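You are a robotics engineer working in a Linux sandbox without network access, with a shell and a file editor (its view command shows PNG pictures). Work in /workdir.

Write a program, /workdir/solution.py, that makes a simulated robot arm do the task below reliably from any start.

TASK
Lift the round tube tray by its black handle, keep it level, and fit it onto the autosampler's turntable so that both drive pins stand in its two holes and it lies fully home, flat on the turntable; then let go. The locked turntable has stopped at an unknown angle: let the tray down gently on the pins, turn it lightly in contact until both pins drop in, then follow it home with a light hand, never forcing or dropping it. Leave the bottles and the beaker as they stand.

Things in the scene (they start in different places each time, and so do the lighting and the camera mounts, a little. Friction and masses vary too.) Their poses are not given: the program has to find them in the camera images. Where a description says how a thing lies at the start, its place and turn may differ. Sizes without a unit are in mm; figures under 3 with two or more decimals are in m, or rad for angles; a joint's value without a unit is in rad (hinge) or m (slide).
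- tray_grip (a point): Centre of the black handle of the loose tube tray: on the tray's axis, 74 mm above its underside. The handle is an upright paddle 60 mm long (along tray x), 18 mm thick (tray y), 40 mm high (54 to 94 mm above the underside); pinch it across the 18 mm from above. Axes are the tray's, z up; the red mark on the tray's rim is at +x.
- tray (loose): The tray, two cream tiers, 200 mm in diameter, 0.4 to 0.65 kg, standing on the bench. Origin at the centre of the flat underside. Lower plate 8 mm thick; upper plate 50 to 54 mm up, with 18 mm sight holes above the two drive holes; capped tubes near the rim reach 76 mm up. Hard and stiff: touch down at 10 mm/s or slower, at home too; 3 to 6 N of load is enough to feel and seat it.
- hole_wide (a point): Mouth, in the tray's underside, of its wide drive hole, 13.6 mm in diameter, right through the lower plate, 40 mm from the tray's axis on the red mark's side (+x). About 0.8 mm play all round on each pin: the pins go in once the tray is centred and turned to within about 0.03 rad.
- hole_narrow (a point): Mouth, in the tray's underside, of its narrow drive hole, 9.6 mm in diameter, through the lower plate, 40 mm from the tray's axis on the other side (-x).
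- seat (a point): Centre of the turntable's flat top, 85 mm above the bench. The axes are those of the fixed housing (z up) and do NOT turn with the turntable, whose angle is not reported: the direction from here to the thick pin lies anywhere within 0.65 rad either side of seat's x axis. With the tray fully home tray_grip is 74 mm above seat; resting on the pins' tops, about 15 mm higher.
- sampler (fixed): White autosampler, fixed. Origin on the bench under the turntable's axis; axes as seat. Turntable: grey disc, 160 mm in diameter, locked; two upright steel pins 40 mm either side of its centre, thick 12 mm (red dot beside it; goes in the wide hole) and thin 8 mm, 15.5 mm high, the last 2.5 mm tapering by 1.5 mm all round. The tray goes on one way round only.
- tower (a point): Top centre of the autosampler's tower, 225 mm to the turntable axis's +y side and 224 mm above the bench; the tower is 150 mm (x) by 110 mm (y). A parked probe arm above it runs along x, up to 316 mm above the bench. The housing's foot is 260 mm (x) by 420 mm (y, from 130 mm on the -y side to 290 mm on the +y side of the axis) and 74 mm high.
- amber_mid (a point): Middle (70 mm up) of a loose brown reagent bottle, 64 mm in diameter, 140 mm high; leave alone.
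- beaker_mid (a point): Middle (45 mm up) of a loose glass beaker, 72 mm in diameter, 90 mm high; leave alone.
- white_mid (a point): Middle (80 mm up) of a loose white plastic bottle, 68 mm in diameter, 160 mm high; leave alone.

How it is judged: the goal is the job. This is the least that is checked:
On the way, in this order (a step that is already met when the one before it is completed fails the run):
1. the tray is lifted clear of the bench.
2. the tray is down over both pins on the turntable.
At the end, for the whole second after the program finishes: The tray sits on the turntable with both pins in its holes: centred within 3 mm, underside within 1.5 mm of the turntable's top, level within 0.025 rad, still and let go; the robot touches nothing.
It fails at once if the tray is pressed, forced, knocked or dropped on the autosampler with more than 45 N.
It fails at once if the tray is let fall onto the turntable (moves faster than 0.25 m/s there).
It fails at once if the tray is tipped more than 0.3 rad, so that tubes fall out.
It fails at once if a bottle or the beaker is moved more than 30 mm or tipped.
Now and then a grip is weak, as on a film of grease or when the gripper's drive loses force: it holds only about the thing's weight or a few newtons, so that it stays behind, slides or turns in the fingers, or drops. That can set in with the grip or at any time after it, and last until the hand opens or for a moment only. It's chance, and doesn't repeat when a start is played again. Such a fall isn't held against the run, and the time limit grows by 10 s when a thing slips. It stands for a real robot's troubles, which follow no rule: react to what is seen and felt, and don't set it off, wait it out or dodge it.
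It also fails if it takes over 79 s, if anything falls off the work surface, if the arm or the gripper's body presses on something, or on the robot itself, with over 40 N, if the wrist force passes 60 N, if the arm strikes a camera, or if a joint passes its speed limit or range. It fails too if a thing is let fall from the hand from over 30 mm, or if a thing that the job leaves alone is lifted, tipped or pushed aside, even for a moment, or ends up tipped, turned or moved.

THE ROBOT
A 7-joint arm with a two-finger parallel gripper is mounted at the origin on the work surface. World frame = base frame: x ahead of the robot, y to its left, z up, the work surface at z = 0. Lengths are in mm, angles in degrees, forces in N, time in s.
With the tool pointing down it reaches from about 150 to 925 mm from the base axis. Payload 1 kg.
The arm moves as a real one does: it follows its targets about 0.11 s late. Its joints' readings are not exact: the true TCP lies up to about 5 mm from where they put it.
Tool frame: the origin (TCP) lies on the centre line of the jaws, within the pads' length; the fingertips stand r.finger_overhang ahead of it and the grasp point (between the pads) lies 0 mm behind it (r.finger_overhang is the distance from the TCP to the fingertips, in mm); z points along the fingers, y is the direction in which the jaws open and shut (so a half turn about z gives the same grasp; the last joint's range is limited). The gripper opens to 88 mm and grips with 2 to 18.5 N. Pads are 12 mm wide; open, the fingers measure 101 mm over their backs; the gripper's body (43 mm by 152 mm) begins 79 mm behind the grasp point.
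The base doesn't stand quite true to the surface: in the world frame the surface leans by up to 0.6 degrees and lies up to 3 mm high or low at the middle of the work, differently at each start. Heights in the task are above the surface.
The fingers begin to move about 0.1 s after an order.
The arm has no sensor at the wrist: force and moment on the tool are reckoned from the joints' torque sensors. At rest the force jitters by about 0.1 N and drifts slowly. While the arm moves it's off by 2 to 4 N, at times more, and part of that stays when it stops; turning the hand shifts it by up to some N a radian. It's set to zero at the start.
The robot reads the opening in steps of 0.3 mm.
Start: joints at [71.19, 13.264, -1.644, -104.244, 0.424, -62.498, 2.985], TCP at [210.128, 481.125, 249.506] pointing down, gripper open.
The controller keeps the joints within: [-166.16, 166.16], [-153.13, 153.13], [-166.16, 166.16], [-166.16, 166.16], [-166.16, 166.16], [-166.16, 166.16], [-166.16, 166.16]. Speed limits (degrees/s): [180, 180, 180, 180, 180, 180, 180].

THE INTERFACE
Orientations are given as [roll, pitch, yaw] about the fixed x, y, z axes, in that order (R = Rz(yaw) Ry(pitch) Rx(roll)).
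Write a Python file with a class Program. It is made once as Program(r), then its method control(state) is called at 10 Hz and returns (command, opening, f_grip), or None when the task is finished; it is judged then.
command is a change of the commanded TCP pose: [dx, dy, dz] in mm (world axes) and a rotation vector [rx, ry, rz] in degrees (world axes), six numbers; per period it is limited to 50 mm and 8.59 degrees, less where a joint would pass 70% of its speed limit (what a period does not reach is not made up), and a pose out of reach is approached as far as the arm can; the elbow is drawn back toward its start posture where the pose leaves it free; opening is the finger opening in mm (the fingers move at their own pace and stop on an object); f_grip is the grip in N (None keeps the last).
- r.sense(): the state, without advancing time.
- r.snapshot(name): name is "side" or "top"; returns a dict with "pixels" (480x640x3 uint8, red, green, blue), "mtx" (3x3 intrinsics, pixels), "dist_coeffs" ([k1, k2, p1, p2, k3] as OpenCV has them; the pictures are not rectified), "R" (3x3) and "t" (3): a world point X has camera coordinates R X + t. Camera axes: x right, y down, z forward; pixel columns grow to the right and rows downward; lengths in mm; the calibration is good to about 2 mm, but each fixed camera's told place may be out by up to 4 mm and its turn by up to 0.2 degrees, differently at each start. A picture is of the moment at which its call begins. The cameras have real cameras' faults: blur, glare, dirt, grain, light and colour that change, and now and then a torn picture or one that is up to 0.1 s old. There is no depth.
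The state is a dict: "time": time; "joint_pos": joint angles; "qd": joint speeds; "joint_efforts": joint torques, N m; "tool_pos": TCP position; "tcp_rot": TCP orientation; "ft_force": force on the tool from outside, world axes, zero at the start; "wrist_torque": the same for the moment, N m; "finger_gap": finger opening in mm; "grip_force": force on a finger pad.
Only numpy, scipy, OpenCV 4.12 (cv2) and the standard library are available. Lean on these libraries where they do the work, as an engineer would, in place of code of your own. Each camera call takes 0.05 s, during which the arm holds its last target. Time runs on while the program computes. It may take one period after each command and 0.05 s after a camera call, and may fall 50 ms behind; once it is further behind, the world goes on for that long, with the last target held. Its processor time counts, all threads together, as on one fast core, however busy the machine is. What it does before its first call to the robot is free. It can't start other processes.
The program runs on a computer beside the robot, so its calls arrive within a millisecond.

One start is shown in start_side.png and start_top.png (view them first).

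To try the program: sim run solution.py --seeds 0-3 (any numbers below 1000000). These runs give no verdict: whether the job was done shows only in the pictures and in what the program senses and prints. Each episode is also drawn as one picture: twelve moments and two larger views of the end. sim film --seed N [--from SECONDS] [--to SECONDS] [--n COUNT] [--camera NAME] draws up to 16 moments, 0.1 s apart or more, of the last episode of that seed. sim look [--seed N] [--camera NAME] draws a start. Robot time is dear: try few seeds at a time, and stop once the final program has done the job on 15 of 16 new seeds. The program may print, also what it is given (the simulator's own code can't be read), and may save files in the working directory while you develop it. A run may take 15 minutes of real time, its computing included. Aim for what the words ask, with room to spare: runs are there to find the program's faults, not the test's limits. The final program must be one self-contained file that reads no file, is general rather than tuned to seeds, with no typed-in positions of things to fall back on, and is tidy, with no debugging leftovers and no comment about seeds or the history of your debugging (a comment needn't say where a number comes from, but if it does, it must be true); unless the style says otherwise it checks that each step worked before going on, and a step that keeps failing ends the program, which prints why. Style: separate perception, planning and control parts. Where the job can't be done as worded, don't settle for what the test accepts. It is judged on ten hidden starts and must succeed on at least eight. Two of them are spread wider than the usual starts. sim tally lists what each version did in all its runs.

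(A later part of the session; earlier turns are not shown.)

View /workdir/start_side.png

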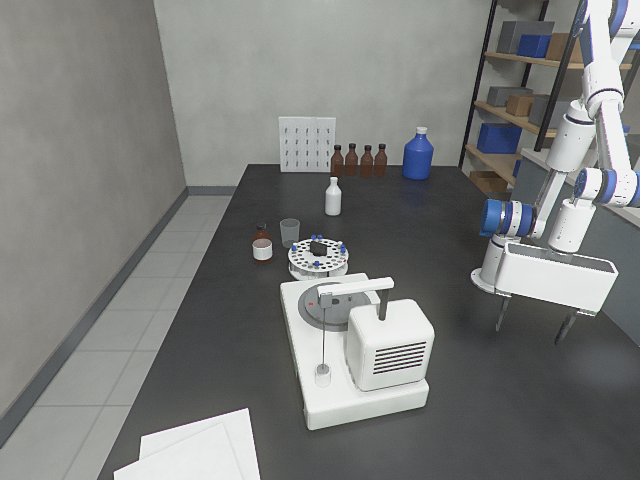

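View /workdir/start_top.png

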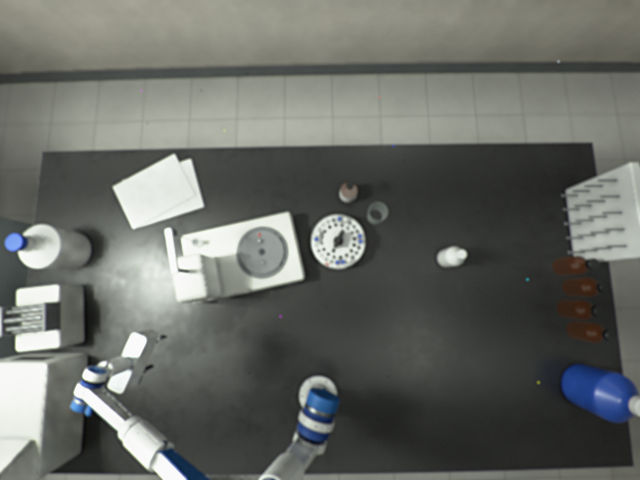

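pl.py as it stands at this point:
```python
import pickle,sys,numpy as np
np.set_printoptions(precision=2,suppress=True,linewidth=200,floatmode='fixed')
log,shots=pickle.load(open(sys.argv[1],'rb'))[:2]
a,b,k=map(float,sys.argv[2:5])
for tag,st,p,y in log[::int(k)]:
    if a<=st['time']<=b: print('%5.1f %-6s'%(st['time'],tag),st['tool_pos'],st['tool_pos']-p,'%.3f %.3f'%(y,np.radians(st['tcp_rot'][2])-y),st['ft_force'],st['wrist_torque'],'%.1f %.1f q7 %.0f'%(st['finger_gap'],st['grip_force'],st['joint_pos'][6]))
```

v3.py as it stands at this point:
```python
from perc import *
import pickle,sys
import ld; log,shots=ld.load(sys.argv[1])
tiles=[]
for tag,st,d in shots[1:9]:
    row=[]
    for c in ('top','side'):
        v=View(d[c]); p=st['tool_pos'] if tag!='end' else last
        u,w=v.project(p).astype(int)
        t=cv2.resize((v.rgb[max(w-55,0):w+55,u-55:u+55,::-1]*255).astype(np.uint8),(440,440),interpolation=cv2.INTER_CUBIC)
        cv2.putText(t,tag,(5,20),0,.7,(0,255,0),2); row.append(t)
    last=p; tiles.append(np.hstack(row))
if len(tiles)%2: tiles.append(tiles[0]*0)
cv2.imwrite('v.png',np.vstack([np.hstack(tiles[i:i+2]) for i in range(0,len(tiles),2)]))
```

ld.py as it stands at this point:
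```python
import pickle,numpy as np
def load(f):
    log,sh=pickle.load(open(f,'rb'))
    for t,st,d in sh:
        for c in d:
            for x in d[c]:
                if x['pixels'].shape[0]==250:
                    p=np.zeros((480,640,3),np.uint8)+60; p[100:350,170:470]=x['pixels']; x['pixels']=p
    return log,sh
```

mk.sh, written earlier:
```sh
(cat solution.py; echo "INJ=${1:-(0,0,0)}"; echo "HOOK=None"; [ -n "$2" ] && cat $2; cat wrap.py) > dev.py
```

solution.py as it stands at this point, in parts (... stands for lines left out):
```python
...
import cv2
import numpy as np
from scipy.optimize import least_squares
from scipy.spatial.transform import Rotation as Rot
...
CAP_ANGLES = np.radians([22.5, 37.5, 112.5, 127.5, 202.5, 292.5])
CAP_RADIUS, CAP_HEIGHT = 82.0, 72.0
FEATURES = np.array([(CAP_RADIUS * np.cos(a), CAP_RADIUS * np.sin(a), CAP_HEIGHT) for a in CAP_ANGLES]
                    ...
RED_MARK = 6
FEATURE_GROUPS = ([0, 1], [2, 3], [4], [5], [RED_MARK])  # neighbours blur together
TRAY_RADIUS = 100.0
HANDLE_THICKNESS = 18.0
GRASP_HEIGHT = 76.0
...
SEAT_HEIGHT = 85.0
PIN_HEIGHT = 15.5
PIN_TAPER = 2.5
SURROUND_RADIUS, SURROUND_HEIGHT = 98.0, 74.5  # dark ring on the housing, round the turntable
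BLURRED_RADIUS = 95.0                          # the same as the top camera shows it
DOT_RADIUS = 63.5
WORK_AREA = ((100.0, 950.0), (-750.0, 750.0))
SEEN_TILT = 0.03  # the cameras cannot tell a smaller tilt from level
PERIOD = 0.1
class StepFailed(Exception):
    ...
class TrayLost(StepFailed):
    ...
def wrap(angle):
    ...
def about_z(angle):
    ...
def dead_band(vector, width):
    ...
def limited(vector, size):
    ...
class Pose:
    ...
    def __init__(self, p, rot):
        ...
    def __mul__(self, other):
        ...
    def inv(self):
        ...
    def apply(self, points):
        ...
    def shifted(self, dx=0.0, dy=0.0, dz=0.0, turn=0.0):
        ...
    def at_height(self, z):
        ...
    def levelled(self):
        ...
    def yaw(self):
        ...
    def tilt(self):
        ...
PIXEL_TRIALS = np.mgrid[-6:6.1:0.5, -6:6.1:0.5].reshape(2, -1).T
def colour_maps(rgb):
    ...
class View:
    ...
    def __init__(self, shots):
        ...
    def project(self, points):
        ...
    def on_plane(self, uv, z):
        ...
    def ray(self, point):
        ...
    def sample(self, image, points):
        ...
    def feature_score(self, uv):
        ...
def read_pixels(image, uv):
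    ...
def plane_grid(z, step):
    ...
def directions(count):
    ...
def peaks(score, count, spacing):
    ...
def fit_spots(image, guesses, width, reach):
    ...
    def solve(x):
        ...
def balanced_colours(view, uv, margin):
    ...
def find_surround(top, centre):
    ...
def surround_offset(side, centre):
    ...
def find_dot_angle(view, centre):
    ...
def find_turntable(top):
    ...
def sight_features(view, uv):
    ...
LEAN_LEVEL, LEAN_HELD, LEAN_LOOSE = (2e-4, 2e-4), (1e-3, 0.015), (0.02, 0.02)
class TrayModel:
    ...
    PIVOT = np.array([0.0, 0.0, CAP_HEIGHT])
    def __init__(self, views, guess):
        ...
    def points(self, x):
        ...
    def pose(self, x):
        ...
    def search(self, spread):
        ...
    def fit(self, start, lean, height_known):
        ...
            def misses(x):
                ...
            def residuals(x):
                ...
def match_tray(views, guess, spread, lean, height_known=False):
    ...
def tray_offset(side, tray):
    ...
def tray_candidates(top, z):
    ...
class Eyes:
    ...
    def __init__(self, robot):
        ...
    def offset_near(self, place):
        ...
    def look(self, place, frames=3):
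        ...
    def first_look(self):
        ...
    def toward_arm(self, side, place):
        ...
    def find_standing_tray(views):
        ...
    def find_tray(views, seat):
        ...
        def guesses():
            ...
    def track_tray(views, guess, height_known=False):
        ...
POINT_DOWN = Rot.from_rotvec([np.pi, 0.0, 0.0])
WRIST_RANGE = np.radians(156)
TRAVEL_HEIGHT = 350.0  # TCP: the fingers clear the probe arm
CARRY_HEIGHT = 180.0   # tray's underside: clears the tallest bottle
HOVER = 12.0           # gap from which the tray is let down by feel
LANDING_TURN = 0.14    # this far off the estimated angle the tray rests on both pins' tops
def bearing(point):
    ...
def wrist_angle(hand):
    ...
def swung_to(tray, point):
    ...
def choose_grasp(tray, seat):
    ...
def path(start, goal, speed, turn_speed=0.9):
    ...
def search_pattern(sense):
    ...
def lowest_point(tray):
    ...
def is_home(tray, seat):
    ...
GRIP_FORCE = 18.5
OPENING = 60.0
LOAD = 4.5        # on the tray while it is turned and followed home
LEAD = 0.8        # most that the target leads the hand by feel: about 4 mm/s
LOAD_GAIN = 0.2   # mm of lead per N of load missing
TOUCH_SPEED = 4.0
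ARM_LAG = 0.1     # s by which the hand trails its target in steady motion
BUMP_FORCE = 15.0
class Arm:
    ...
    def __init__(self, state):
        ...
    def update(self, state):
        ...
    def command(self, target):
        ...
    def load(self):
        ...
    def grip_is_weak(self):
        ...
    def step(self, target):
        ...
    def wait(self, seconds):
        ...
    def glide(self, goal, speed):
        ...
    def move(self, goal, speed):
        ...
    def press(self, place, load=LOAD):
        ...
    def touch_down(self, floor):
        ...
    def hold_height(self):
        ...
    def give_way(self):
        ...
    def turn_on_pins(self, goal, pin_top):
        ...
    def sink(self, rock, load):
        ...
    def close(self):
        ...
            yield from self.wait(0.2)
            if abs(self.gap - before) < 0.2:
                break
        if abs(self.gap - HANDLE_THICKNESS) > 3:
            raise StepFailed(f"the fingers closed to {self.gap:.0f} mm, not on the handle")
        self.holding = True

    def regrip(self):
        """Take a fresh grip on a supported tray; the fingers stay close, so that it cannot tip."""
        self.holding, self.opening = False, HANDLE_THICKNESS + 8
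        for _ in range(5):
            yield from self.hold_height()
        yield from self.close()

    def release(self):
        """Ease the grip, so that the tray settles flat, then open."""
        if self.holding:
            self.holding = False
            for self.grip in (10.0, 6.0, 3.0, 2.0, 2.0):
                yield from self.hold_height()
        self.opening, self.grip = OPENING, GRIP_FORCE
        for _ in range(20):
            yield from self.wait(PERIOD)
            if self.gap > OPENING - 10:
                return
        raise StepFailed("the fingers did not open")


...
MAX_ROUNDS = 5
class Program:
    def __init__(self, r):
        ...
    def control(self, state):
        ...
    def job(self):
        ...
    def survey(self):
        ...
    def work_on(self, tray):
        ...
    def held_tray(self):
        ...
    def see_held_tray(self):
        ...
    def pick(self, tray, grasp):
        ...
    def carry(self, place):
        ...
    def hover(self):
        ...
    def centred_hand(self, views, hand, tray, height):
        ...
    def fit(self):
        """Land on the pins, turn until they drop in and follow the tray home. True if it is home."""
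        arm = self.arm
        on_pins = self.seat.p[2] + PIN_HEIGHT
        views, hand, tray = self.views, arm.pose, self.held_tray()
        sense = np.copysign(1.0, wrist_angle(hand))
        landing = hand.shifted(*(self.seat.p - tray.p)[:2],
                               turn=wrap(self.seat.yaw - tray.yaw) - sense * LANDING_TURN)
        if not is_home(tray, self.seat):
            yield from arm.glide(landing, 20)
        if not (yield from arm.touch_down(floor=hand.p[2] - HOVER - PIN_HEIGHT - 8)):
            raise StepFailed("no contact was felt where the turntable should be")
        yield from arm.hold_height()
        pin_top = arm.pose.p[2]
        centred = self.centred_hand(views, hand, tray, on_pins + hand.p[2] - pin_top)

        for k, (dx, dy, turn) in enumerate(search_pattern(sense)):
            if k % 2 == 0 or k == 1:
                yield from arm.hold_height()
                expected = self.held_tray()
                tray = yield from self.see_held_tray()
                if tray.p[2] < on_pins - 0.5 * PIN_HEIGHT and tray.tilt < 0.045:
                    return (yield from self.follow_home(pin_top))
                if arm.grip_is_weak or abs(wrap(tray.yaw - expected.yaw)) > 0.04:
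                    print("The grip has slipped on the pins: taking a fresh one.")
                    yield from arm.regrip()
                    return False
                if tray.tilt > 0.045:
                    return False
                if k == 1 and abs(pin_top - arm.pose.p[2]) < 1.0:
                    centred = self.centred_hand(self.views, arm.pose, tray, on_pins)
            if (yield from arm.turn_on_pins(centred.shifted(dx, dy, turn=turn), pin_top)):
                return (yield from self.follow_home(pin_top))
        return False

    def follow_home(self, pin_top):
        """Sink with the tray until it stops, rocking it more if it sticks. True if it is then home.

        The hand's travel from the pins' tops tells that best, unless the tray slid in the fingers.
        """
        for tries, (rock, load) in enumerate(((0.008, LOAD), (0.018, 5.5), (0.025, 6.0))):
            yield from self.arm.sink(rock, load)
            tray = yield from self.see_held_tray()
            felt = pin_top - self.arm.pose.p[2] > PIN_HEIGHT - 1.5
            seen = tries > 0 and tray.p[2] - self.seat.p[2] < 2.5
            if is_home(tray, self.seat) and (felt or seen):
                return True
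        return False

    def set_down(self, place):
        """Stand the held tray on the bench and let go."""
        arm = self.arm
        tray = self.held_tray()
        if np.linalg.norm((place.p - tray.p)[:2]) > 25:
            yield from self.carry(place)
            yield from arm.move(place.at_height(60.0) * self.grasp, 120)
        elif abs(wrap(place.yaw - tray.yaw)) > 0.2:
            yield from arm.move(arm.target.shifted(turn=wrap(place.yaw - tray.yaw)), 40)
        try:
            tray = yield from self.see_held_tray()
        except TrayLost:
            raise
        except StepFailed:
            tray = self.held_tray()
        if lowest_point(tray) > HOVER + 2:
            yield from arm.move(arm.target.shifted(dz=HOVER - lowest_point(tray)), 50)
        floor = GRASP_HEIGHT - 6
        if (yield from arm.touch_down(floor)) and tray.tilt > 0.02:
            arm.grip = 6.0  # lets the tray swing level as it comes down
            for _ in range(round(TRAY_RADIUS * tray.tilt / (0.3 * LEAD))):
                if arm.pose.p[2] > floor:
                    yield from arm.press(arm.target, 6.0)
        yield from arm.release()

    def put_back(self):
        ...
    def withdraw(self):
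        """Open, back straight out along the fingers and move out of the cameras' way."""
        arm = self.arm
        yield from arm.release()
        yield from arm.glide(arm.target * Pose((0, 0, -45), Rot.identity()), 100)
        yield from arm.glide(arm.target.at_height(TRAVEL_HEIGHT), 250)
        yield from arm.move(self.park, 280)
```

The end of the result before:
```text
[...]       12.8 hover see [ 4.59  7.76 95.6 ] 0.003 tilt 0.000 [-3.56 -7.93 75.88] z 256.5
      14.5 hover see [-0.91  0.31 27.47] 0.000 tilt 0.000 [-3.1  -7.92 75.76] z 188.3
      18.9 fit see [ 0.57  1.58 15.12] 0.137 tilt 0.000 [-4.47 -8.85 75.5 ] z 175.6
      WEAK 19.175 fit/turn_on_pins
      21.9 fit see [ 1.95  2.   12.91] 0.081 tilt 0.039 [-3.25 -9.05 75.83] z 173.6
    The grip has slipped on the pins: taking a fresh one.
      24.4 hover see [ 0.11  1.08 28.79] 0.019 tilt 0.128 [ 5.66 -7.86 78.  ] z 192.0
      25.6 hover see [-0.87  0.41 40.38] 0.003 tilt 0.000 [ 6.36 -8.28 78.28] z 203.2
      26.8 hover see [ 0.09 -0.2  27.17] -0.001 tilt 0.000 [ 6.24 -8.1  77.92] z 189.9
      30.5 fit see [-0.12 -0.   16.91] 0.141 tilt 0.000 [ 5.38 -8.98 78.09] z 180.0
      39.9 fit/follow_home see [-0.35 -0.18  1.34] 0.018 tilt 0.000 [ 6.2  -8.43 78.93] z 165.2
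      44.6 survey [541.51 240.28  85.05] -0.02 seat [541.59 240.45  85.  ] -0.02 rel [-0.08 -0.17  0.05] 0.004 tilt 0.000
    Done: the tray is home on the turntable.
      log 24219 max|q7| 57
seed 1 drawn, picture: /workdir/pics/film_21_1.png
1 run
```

```bash
cd /workdir; python3 - <<'E'
s=open('solution.py').read()
def rep(a,b):
    global s
    assert s.count(a)==1,(a,s.count(a)); s=s.replace(a,b)
def between(a,b,new):
    global s
    assert s.count(a)==1,a
    i=s.index(a); j=s.index(b,i); s=s[:i]+new+s[j:]
between("    def regrip(self):","    def release(",'''    def regrip(self, deeper):
        """Take a fresh grip on a supported tray; the fingers stay close, so that it cannot tip."""
        self.holding, self.opening = False, HANDLE_THICKNESS + 8
        for _ in range(3):
            yield from self.hold_height()
        yield from self.glide(self.target.shifted(dz=-deeper), 25)
        yield from self.close()

''')
between("                if arm.grip_is_weak or abs(","                if tray.tilt > 0.045:",'''                slid = self.grasp.p[2] - GRASP_HEIGHT
                if arm.grip_is_weak or slid > 11 or abs(wrap(tray.yaw - expected.yaw)) > 0.04:
                    print("The grip has slipped: taking a fresh one with the tray on the pins.")
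                    yield from arm.regrip(deeper=max(slid - 2, 0.0))
                    self.grasp = tray.inv() * arm.pose
                    return False
''')
rep('''            felt = pin_top''','''            if tray.tilt > 0.06:  # on one pin only
                break
            felt = pin_top''')
between("        if lowest_point(tray) > HOVER + 2:","        yield from arm.release()\n\n    def put_back",'''        if tray.p[2] > 4:
            if lowest_point(tray) > HOVER + 2:
                yield from arm.move(arm.target.shifted(dz=HOVER - lowest_point(tray)), 50)
            floor = GRASP_HEIGHT - 6
            if (yield from arm.touch_down(floor)) and tray.tilt > SEEN_TILT:
                arm.grip = 6.0  # lets the tray swing level as it comes down
                for _ in range(round(TRAY_RADIUS * tray.tilt / (TOUCH_SPEED * PERIOD))):
                    if arm.pose.p[2] > floor:
                        yield from arm.press(arm.target, 6.0)
''')
open('solution.py','w').write(s)
E
bash mk.sh "(3.5,0,0)"; sim run dev.py --seeds 6;  bash mk.sh "(0,-3.5,0)"; sim run dev.py --seeds 7; bash mk.sh "(-2,2.5,0.05)"; sim run dev.py --seeds 10
```

```text
seed 6: ran (61.02 s, 0.62 s of it while the program computed)
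  peaks (forces smoothed over 0.04 s; joint_speed as a share of its limit): {'wrist_N': 6.59, 'joint_speed': 0.47}
  printed:
      ties [array([ 0.47, -0.22]), array([-0.05, -0.33])]
      0.7 survey [ 518.44 -300.59    0.  ] 2.45 seat [552.18 174.93  85.  ] 0.58 rel [ -33.74 -475.53  -85.  ] 1.871 tilt 0.000
      8.9 pick see [ -31.35 -472.24  -64.  ] 1.865 tilt 0.000 [ 0.1   4.43 75.08] z 96.1
    The last joint's range is too short: turning the tray on the bench first.
      10.5 set_down see [ -31.77 -473.78  -65.29] 1.246 tilt 0.000 [-0.77  3.36 75.93] z 96.0
      21.2 survey [ 520.39 -299.62   -0.11] 1.82 seat [552.18 174.93  85.  ] 0.58 rel [ -31.79 -474.56  -85.11] 1.239 tilt 0.000
      29.1 pick see [ -32.42 -474.82  -65.34] 1.245 tilt 0.000 [-1.82  2.72 75.88] z 95.8
      33.5 hover see [-4.51  5.84 96.14] -0.005 tilt 0.000 [-1.3  -3.87 74.45] z 255.5
      35.2 hover see [ 0.75 -0.03 26.64] 0.002 tilt 0.000 [-1.96 -4.23 74.99] z 186.6
      39.0 fit see [ 0.24 -0.23 16.13] -0.143 tilt 0.000 [-1.1  -4.14 74.97] z 176.1
      41.9 fit see [-0.35 -0.54 16.34] -0.004 tilt 0.000 [-1.42 -4.04 74.67] z 176.0
      44.0 fit see [ 0.13 -0.05 16.93] 0.093 tilt 0.000 [-2.19 -3.84 74.17] z 176.1
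      46.5 fit see [ 1.23  1.99 15.86] -0.029 tilt 0.000 [-1.69 -4.23 75.29] z 176.1
      49.0 fit see [-2.51 -0.03 15.74] -0.027 tilt 0.000 [-1.66 -4.21 74.23] z 175.0
      54.9 fit/follow_home see [-2.43 -0.4   1.27] 0.003 tilt 0.000 [-1.63 -4.32 75.43] z 161.7
      59.7 survey [549.17 174.63  85.95] 0.57 seat [552.18 174.93  85.  ] 0.58 rel [-3.01 -0.3   0.95] -0.005 tilt 0.000
    Done: the tray is home on the turntable.
      log 28162 max|q7| 138
seed 6 drawn, picture: /workdir/pics/film_22_6.png
1 run
seed 7: ran (42.06 s, 1.76 s of it while the program computed)
  peaks (forces smoothed over 0.04 s; joint_speed as a share of its limit): {'wrist_N': 6.25, 'joint_speed': 0.44}
  printed:
      ties [array([-0.17,  0.3 ]), array([-0.1 , -0.65])]
      0.7 survey [ 531.85 -200.26   -0.  ] 1.43 seat [556.1  225.99  85.  ] -0.39 rel [ -24.25 -426.25  -85.  ] 1.826 tilt 0.000
      8.5 pick see [ -20.37 -426.61  -64.93] 1.829 tilt 0.000 [-0.14  3.23 76.  ] z 96.3
      13.4 hover see [-1.79  8.26 93.16] 0.003 tilt 0.000 [ 4.09 -3.2  78.03] z 256.1
      15.2 hover see [ 0.53 -0.34 26.37] -0.002 tilt 0.000 [ 4.44 -3.36 78.99] z 190.1
      19.4 fit see [ 0.61 -0.82 15.67] 0.146 tilt 0.000 [ 3.54 -3.3  78.61] z 179.3
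      22.4 fit see [-0.54 -0.01 16.3 ] 0.007 tilt 0.000 [ 4.55 -2.84 77.52] z 178.8
      25.5 fit see [ 0.46  1.65 15.67] -0.067 tilt 0.000 [ 4.59 -3.18 77.8 ] z 178.4
      33.1 fit/follow_home see [-0.44  2.19  2.76] 0.009 tilt 0.032 [ 4.19 -3.61 78.11] z 165.7
      34.7 fit/follow_home see [-0.75  2.13  1.79] 0.000 tilt 0.038 [ 4.01 -3.85 78.98] z 165.6
      40.8 survey [556.1  227.7   85.83] -0.40 seat [556.1  225.99  85.  ] -0.39 rel [-0.    1.71  0.83] -0.008 tilt 0.000
    Done: the tray is home on the turntable.
      log 573 max|q7| 108
seed 7 drawn, picture: /workdir/pics/film_23_7.png
1 run
seed 10: stopped at 79.00 s: out of time (79.0 s, 0.94 s of it while the program computed)
  peaks (forces smoothed over 0.04 s; joint_speed as a share of its limit): {'wrist_N': 7.07, 'joint_speed': 0.31}
  printed:
      ties [array([0.39, 0.79]), array([0.98, 0.59])]
      0.7 survey [ 405.11 -253.96   -0.  ] 0.41 seat [585.86 164.9   85.  ] -0.11 rel [-180.76 -418.86  -85.  ] 0.523 tilt 0.000
      8.6 pick see [-182.21 -416.5   -65.26] 0.529 tilt 0.000 [ 0.26 -2.4  77.07] z 96.8
      12.9 hover see [-2.84  3.4  95.52] -0.001 tilt 0.000 [ 3.52 -5.53 77.31] z 257.8
      14.7 hover see [-2.14  1.33 27.59] 0.006 tilt 0.040 [ 2.82 -5.79 78.28] z 190.3
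      15.9 hover see [-0.22  0.3  28.64] -0.001 tilt 0.000 [ 3.27 -5.74 77.94] z 191.6
      21.0 fit see [ 0.51 -0.23 16.07] 0.137 tilt 0.000 [ 2.46 -5.58 77.8 ] z 178.9
      24.3 fit/follow_home see [ 0.45  0.05 12.16] 0.055 tilt 0.000 [ 2.55 -5.34 78.23] z 175.4
      26.4 fit/follow_home see [ 0.35  0.8  12.49] 0.061 tilt 0.000 [ 2.58 -5.44 77.86] z 175.4
      28.0 fit/follow_home see [ 0.19 -0.17 11.92] 0.055 tilt 0.000 [ 2.44 -5.57 78.26] z 175.1
      29.3 hover see [-0.34 -0.16 28.35] 0.056 tilt 0.000 [ 2.78 -5.26 77.14] z 190.7
      30.5 hover see [ 0.32  0.61 26.86] 0.005 tilt 0.000 [ 3.13 -5.64 78.4 ] z 190.0
      34.6 fit see [ 0.48 -0.28 16.29] 0.139 tilt 0.000 [ 2.32 -5.72 77.6 ] z 178.9
      37.9 fit/follow_home see [ 0.37  0.07 12.23] 0.057 tilt 0.000 [ 2.52 -5.56 78.23] z 175.4
      40.1 fit/follow_home see [ 0.49  0.99 12.21] 0.062 tilt 0.000 [ 2.54 -5.51 78.06] z 175.3
      41.7 fit/follow_home see [ 0.44  0.2  11.56] 0.054 tilt 0.000 [ 2.37 -5.76 78.52] z 175.1
      43.0 hover see [-0.   -0.35 28.36] 0.059 tilt 0.000 [ 2.62 -5.24 77.44] z 191.0
      44.2 hover see [ 0.16  0.85 26.95] 0.003 tilt 0.000 [ 3.11 -5.68 78.6 ] z 190.3
      48.3 fit see [ 0.49 -0.22 16.56] 0.138 tilt 0.000 [ 2.24 -5.79 77.5 ] z 179.1
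      51.6 fit/follow_home see [ 0.39  0.35 11.8 ] 0.057 tilt 0.000 [ 2.53 -5.48 78.42] z 175.2
      53.2 fit/follow_home see [ 0.12  0.08 11.76] 0.057 tilt 0.000 [ 2.39 -5.63 78.4 ] z 175.1
      55.3 fit/follow_home see [ 0.27  0.65 12.05] 0.062 tilt 0.000 [ 2.47 -5.5  78.14] z 175.3
    Trying again: the pins did not go in.
      61.1 put_back/set_down see [-180.65 -420.35  -23.95] -0.772 tilt 0.045 [ 4.93 -4.57 76.64] z 138.1
      74.1 survey [ 402.73 -252.15   -0.24] -0.88 seat [585.86 164.9   85.  ] -0.11 rel [-183.14 -417.05  -85.24] -0.771 tilt 0.000
seed 10 drawn, picture: /workdir/pics/film_24_10.png
1 run
```

```bash
cd /workdir; f=$(ls -t data/r_*|head -1); cp $f old/s10.pkl; python3 pl.py $f 21 25 1 | cut -c1-170; python3 v3.py $f; cat > t6.py <<'E'
from solution import *
import ld,sys
np.set_printoptions(precision=3,suppress=True,linewidth=170)
class R:
    def __init__(s,d): s.d=d; s.k=0
    def snapshot(s,n): s.k+=1; return s.d[n][s.k%len(s.d[n])]
log,shots=ld.load(sys.argv[1]); e=Eyes(R(shots[0][2])); v,tr,s=e.first_look()
for tag,st,d in shots[2:9]:
    h=Pose(st['tool_pos'],Rot.from_euler('xyz',st['tcp_rot'],degrees=True))
    e.robot=R(d); v=e.look(s.p); g=Pose(h.p+(-2,5,-78),about_z(h.yaw)); m=TrayModel(v,g)
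    for x in (np.zeros(6),m.search((7,7,15,.005,.13,.04))):
        t,c=m.fit(x,LEAN_HELD,False); print(st['time'],x[4].round(3),t.p-s.p,t.rot.as_euler('xyz'),c)
    i,px=sight_features(v[1],v[1].project(t.apply(FEATURES))); print('     ',i,(px-v[1].project(t.apply(FEATURES))[i]).ravel())
E
python3 t6.py $f
```

View /workdir/v.png

```text
 21.0 fit    [588.78 159.13 178.90] [ 0.07 -0.03  0.04] 0.017 -0.000 [-0.47  0.93 -3.14] [-0.16  0.01 -0.27] 17.9 18.5 q7 18
 21.1 fit/turn_on_pins [588.73 159.12 178.90] [ 0.04 -0.02  0.28] 0.011 0.005 [-0.50  1.31 -3.26] [-0.17 -0.01 -0.29] 17.9 18.5 q7 18
 21.2 fit/turn_on_pins [588.64 158.95 178.88] [-0.03 -0.18  0.28] 0.005 0.006 [-0.24  0.39 -3.00] [-0.19  0.02 -0.19] 17.9 18.5 q7 19
 21.3 fit/turn_on_pins [588.57 158.80 178.80] [-0.08 -0.31  0.16] -0.001 0.006 [-0.27  0.63 -2.80] [-0.15 -0.05 -0.21] 17.9 18.5 q7 19
 21.4 fit/turn_on_pins [588.47 158.67 178.73] [-0.16 -0.43  0.13] -0.007 0.006 [ 0.07  0.55 -2.88] [-0.14 -0.01 -0.14] 17.9 18.5 q7 19
 21.5 fit/turn_on_pins [588.44 158.52 178.66] [-0.17 -0.55  0.15] -0.013 0.006 [ 0.07  0.59 -2.46] [-0.21  0.03 -0.17] 17.9 18.5 q7 20
 21.6 fit/turn_on_pins [588.42 158.51 178.59] [-0.17 -0.56  0.06] -0.019 0.005 [-0.50  0.22 -1.32] [-0.36  0.17 -0.18] 17.9 18.5 q7 20
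 21.7 fit/turn_on_pins [588.34 158.62 178.54] [-0.23 -0.42 -0.14] -0.025 0.005 [ 0.04 -0.20 -2.03] [-0.30  0.23 -0.06] 17.9 18.5 q7 20
 21.8 fit/turn_on_pins [588.26 158.86 178.45] [-0.29 -0.17 -0.04] -0.031 0.006 [-0.25 -0.18 -2.31] [-0.24  0.21 -0.06] 17.9 18.5 q7 21
 21.9 fit/turn_on_pins [588.20 158.95 178.28] [-0.33 -0.06 -0.07] -0.037 0.006 [-0.03 -0.16 -2.56] [-0.24  0.21 -0.05] 17.9 18.5 q7 21
 22.0 fit/turn_on_pins [587.81 159.82 177.42] [-0.70  0.82 -0.70] -0.043 0.006 [-0.12  0.45 -6.35] [ 0.01  0.07 -0.03] 17.9 18.5 q7 21
 22.1 fit/turn_on_pins [588.00 159.93 177.07] [-0.42  0.82  0.45] -0.043 0.002 [-0.00  0.21 -5.77] [-0.03  0.11 -0.01] 17.9 18.5 q7 21
 22.2 fit/turn_on_pins [588.53 159.88 176.68] [0.19 0.63 0.40] -0.043 0.000 [ 0.20  0.49 -5.80] [0.02 0.14 0.02] 17.9 18.5 q7 22
 22.3 fit/turn_on_pins [588.54 159.93 176.31] [0.16 0.57 0.43] -0.043 0.000 [ 0.23  0.80 -5.86] [ 0.03  0.11 -0.04] 17.9 18.5 q7 22
 22.4 fit/turn_on_pins [588.47 159.92 175.91] [0.06 0.45 0.41] -0.043 -0.000 [ 0.46  1.24 -5.78] [ 0.06  0.15 -0.03] 17.9 18.5 q7 22
 22.5 fit/turn_on_pins [588.49 159.92 175.69] [0.07 0.39 0.57] -0.043 -0.000 [ 0.23  1.15 -4.52] [0.09 0.25 0.01] 17.9 18.5 q7 22
 22.6 fit/turn_on_pins [588.56 159.96 175.64] [0.15 0.40 0.50] -0.049 0.005 [ 0.24  0.91 -3.96] [0.01 0.25 0.01] 17.9 18.5 q7 22
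 22.7 fit/turn_on_pins [588.64 159.88 175.61] [0.26 0.31 0.40] -0.061 0.010 [ 0.48  1.12 -4.12] [ 0.05  0.12 -0.00] 17.9 18.5 q7 22
 22.8 fit/follow_home/sink [588.61 159.64 175.51] [0.20 0.03 0.37] -0.061 0.003 [-0.42  1.29 -4.11] [ 0.11 -0.02 -0.09] 17.9 18.5 q7 22
 22.9 fit/follow_home/sink [588.59 159.66 175.48] [0.17 0.06 0.44] -0.056 -0.003 [-0.90  1.42 -3.12] [ 0.05  0.02 -0.13] 17.9 18.5 q7 23
 23.0 fit/follow_home/sink [588.58 159.62 175.49] [0.16 0.01 0.27] -0.053 -0.004 [-0.67  1.44 -3.22] [ 0.03  0.04 -0.15] 17.9 18.5 q7 22
 23.1 fit/follow_home/sink [588.59 159.61 175.50] [0.18 0.00 0.30] -0.053 -0.002 [-0.74  1.49 -3.04] [ 0.01  0.07 -0.21] 17.9 18.5 q7 22
 23.2 fit/follow_home/sink [588.58 159.60 175.49] [ 0.17 -0.01  0.24] -0.056 0.002 [-0.62  1.64 -3.11] [ 0.08  0.08 -0.19] 17.9 18.5 q7 22
 23.3 fit/follow_home/sink [588.58 159.61 175.49] [0.16 0.00 0.26] -0.061 0.004 [-0.66  1.28 -3.01] [ 0.14  0.07 -0.10] 17.9 18.5 q7 22
 23.4 fit/follow_home/sink [588.62 159.56 175.50] [ 0.20 -0.05  0.25] -0.065 0.005 [-0.57  1.53 -3.12] [ 0.04  0.05 -0.08] 17.9 18.5 q7 23
 23.5 fit/follow_home/sink [588.59 159.55 175.43] [ 0.18 -0.05  0.20] -0.068 0.004 [-0.37  1.12 -2.25] [ 0.08  0.02 -0.05] 17.9 18.5 q7 23
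 23.6 fit/follow_home/sink [588.61 159.61 175.41] [ 0.20 -0.00  0.08] -0.068 0.001 [-0.01  1.42 -2.04] [ 0.04  0.02 -0.05] 17.9 18.5 q7 23
 23.7 fit/follow_home/sink [588.58 159.55 175.40] [ 0.16 -0.06  0.04] -0.065 -0.002 [ 0.15  1.43 -2.63] [ 0.05 -0.06 -0.04] 17.9 18.5 q7 23
 23.8 fit/follow_home/sink [588.57 159.46 175.41] [ 0.15 -0.15  0.17] -0.061 -0.005 [ 0.10  1.32 -2.60] [ 0.10 -0.06 -0.04] 17.9 18.5 q7 23
 23.9 fit/follow_home/sink/hold_height [588.54 159.48 175.39] [ 0.13 -0.13 -0.01] -0.061 -0.002 [ 0.00  1.53 -1.84] [-0.00  0.02 -0.09] 17.9 18.5 q7 23
 24.3 fit/follow_home [588.54 159.47 175.38] [ 0.13 -0.14 -0.03] -0.061 -0.001 [-0.28  1.09 -1.16] [-0.03  0.01 -0.14] 17.9 18.5 q7 23
 24.4 fit/follow_home/sink [588.54 159.47 175.37] [ 0.13 -0.14  0.07] -0.061 -0.000 [-0.20  1.27 -1.05] [-0.06  0.02 -0.14] 17.9 18.5 q7 23
 24.5 fit/follow_home/sink [588.50 159.48 175.35] [ 0.09 -0.13  0.03] -0.050 -0.008 [-0.35  1.44 -0.87] [-0.03  0.03 -0.18] 17.9 18.5 q7 23
 24.6 fit/follow_home/sink [588.55 159.73 175.32] [ 0.14  0.12 -0.02] -0.043 -0.007 [-1.28  1.73  1.70] [-0.13  0.24 -0.25] 17.9 18.5 q7 22
 24.7 fit/follow_home/sink [588.60 159.96 175.36] [ 0.19  0.35 -0.45] -0.043 -0.002 [-1.13  1.89  0.51] [-0.14  0.23 -0.29] 17.9 18.5 q7 22
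 24.8 fit/follow_home/sink [588.60 159.98 175.38] [ 0.16  0.34 -0.24] -0.050 0.006 [-0.77  2.21  0.26] [-0.13  0.18 -0.26] 17.9 18.5 q7 22
 24.9 fit/follow_home/sink [588.61 160.02 175.40] [ 0.15  0.34 -0.20] -0.061 0.011 [-0.59  1.86  0.09] [-0.07  0.12 -0.10] 17.9 18.5 q7 22
12.5417 0.0 [-6.32   5.907 95.987] [ 0.     0.021 -0.114] [5, 7]
12.5417 0.032 [-6.328  5.905 95.997] [ 0.     0.021 -0.114] [5, 7]
      [0 1 2 3 4 5 6] [ 0.26   0.127  0.26   0.127  0.522  0.103  0.522  0.103  0.223 -0.381  0.3    0.255  0.073 -0.035]
14.2417 0.0 [-4.142  3.808 27.594] [ 0.     0.041 -0.107] [5, 3]
14.2417 0.071 [-4.152  3.811 27.585] [ 0.     0.041 -0.107] [5, 3]
      [2 3 4 5] [ 0.563  0.054  0.563  0.054  0.458  0.018 -0.045  1.904]
15.4083 0.0 [-1.987  2.729 28.787] [ 0.    -0.004 -0.115] [7, 3]
15.4083 -0.033 [-1.985  2.725 28.8  ] [ 0.    -0.004 -0.115] [7, 3]
      [2 3 4 5 6] [ 0.344  0.113  0.344  0.113  0.221 -0.036 -0.475  1.281  0.23  -1.634]
20.575 0.0 [-0.939  2.231 16.292] [-0.    -0.009  0.023] [5, 4]
20.575 0.004 [-0.937  2.232 16.288] [-0.    -0.009  0.023] [5, 4]
      [2 3 4 5] [ 0.442 -0.028  0.442 -0.028  0.005  0.095  0.381 -0.112]
23.9417 0.0 [-0.797  2.366 12.642] [-0.    -0.013 -0.06 ] [7, 4]
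23.9417 -0.011 [-0.797  2.366 12.642] [-0.    -0.013 -0.06 ] [7, 4]
      [2 3 4 5] [ 0.525  0.116  0.525  0.116  0.094 -0.003 -0.061 -0.595]
26.0417 0.0 [-0.711  3.105 13.005] [-0.    -0.017 -0.054] [7, 4]
26.0417 -0.003 [-0.711  3.105 13.005] [-0.    -0.017 -0.054] [7, 4]
      [2 3 4 5] [ 0.405  0.075  0.405  0.075  0.055  0.108  0.02  -0.388]
27.6417 0.0 [-0.835  2.105 12.443] [-0.    -0.017 -0.061] [7, 4]
27.6417 0.0 [-0.834  2.105 12.443] [-0.    -0.017 -0.061] [7, 4]
      [2 3 4 5] [ 0.478  0.12   0.478  0.12   0.16   0.028 -0.184 -0.257]
```

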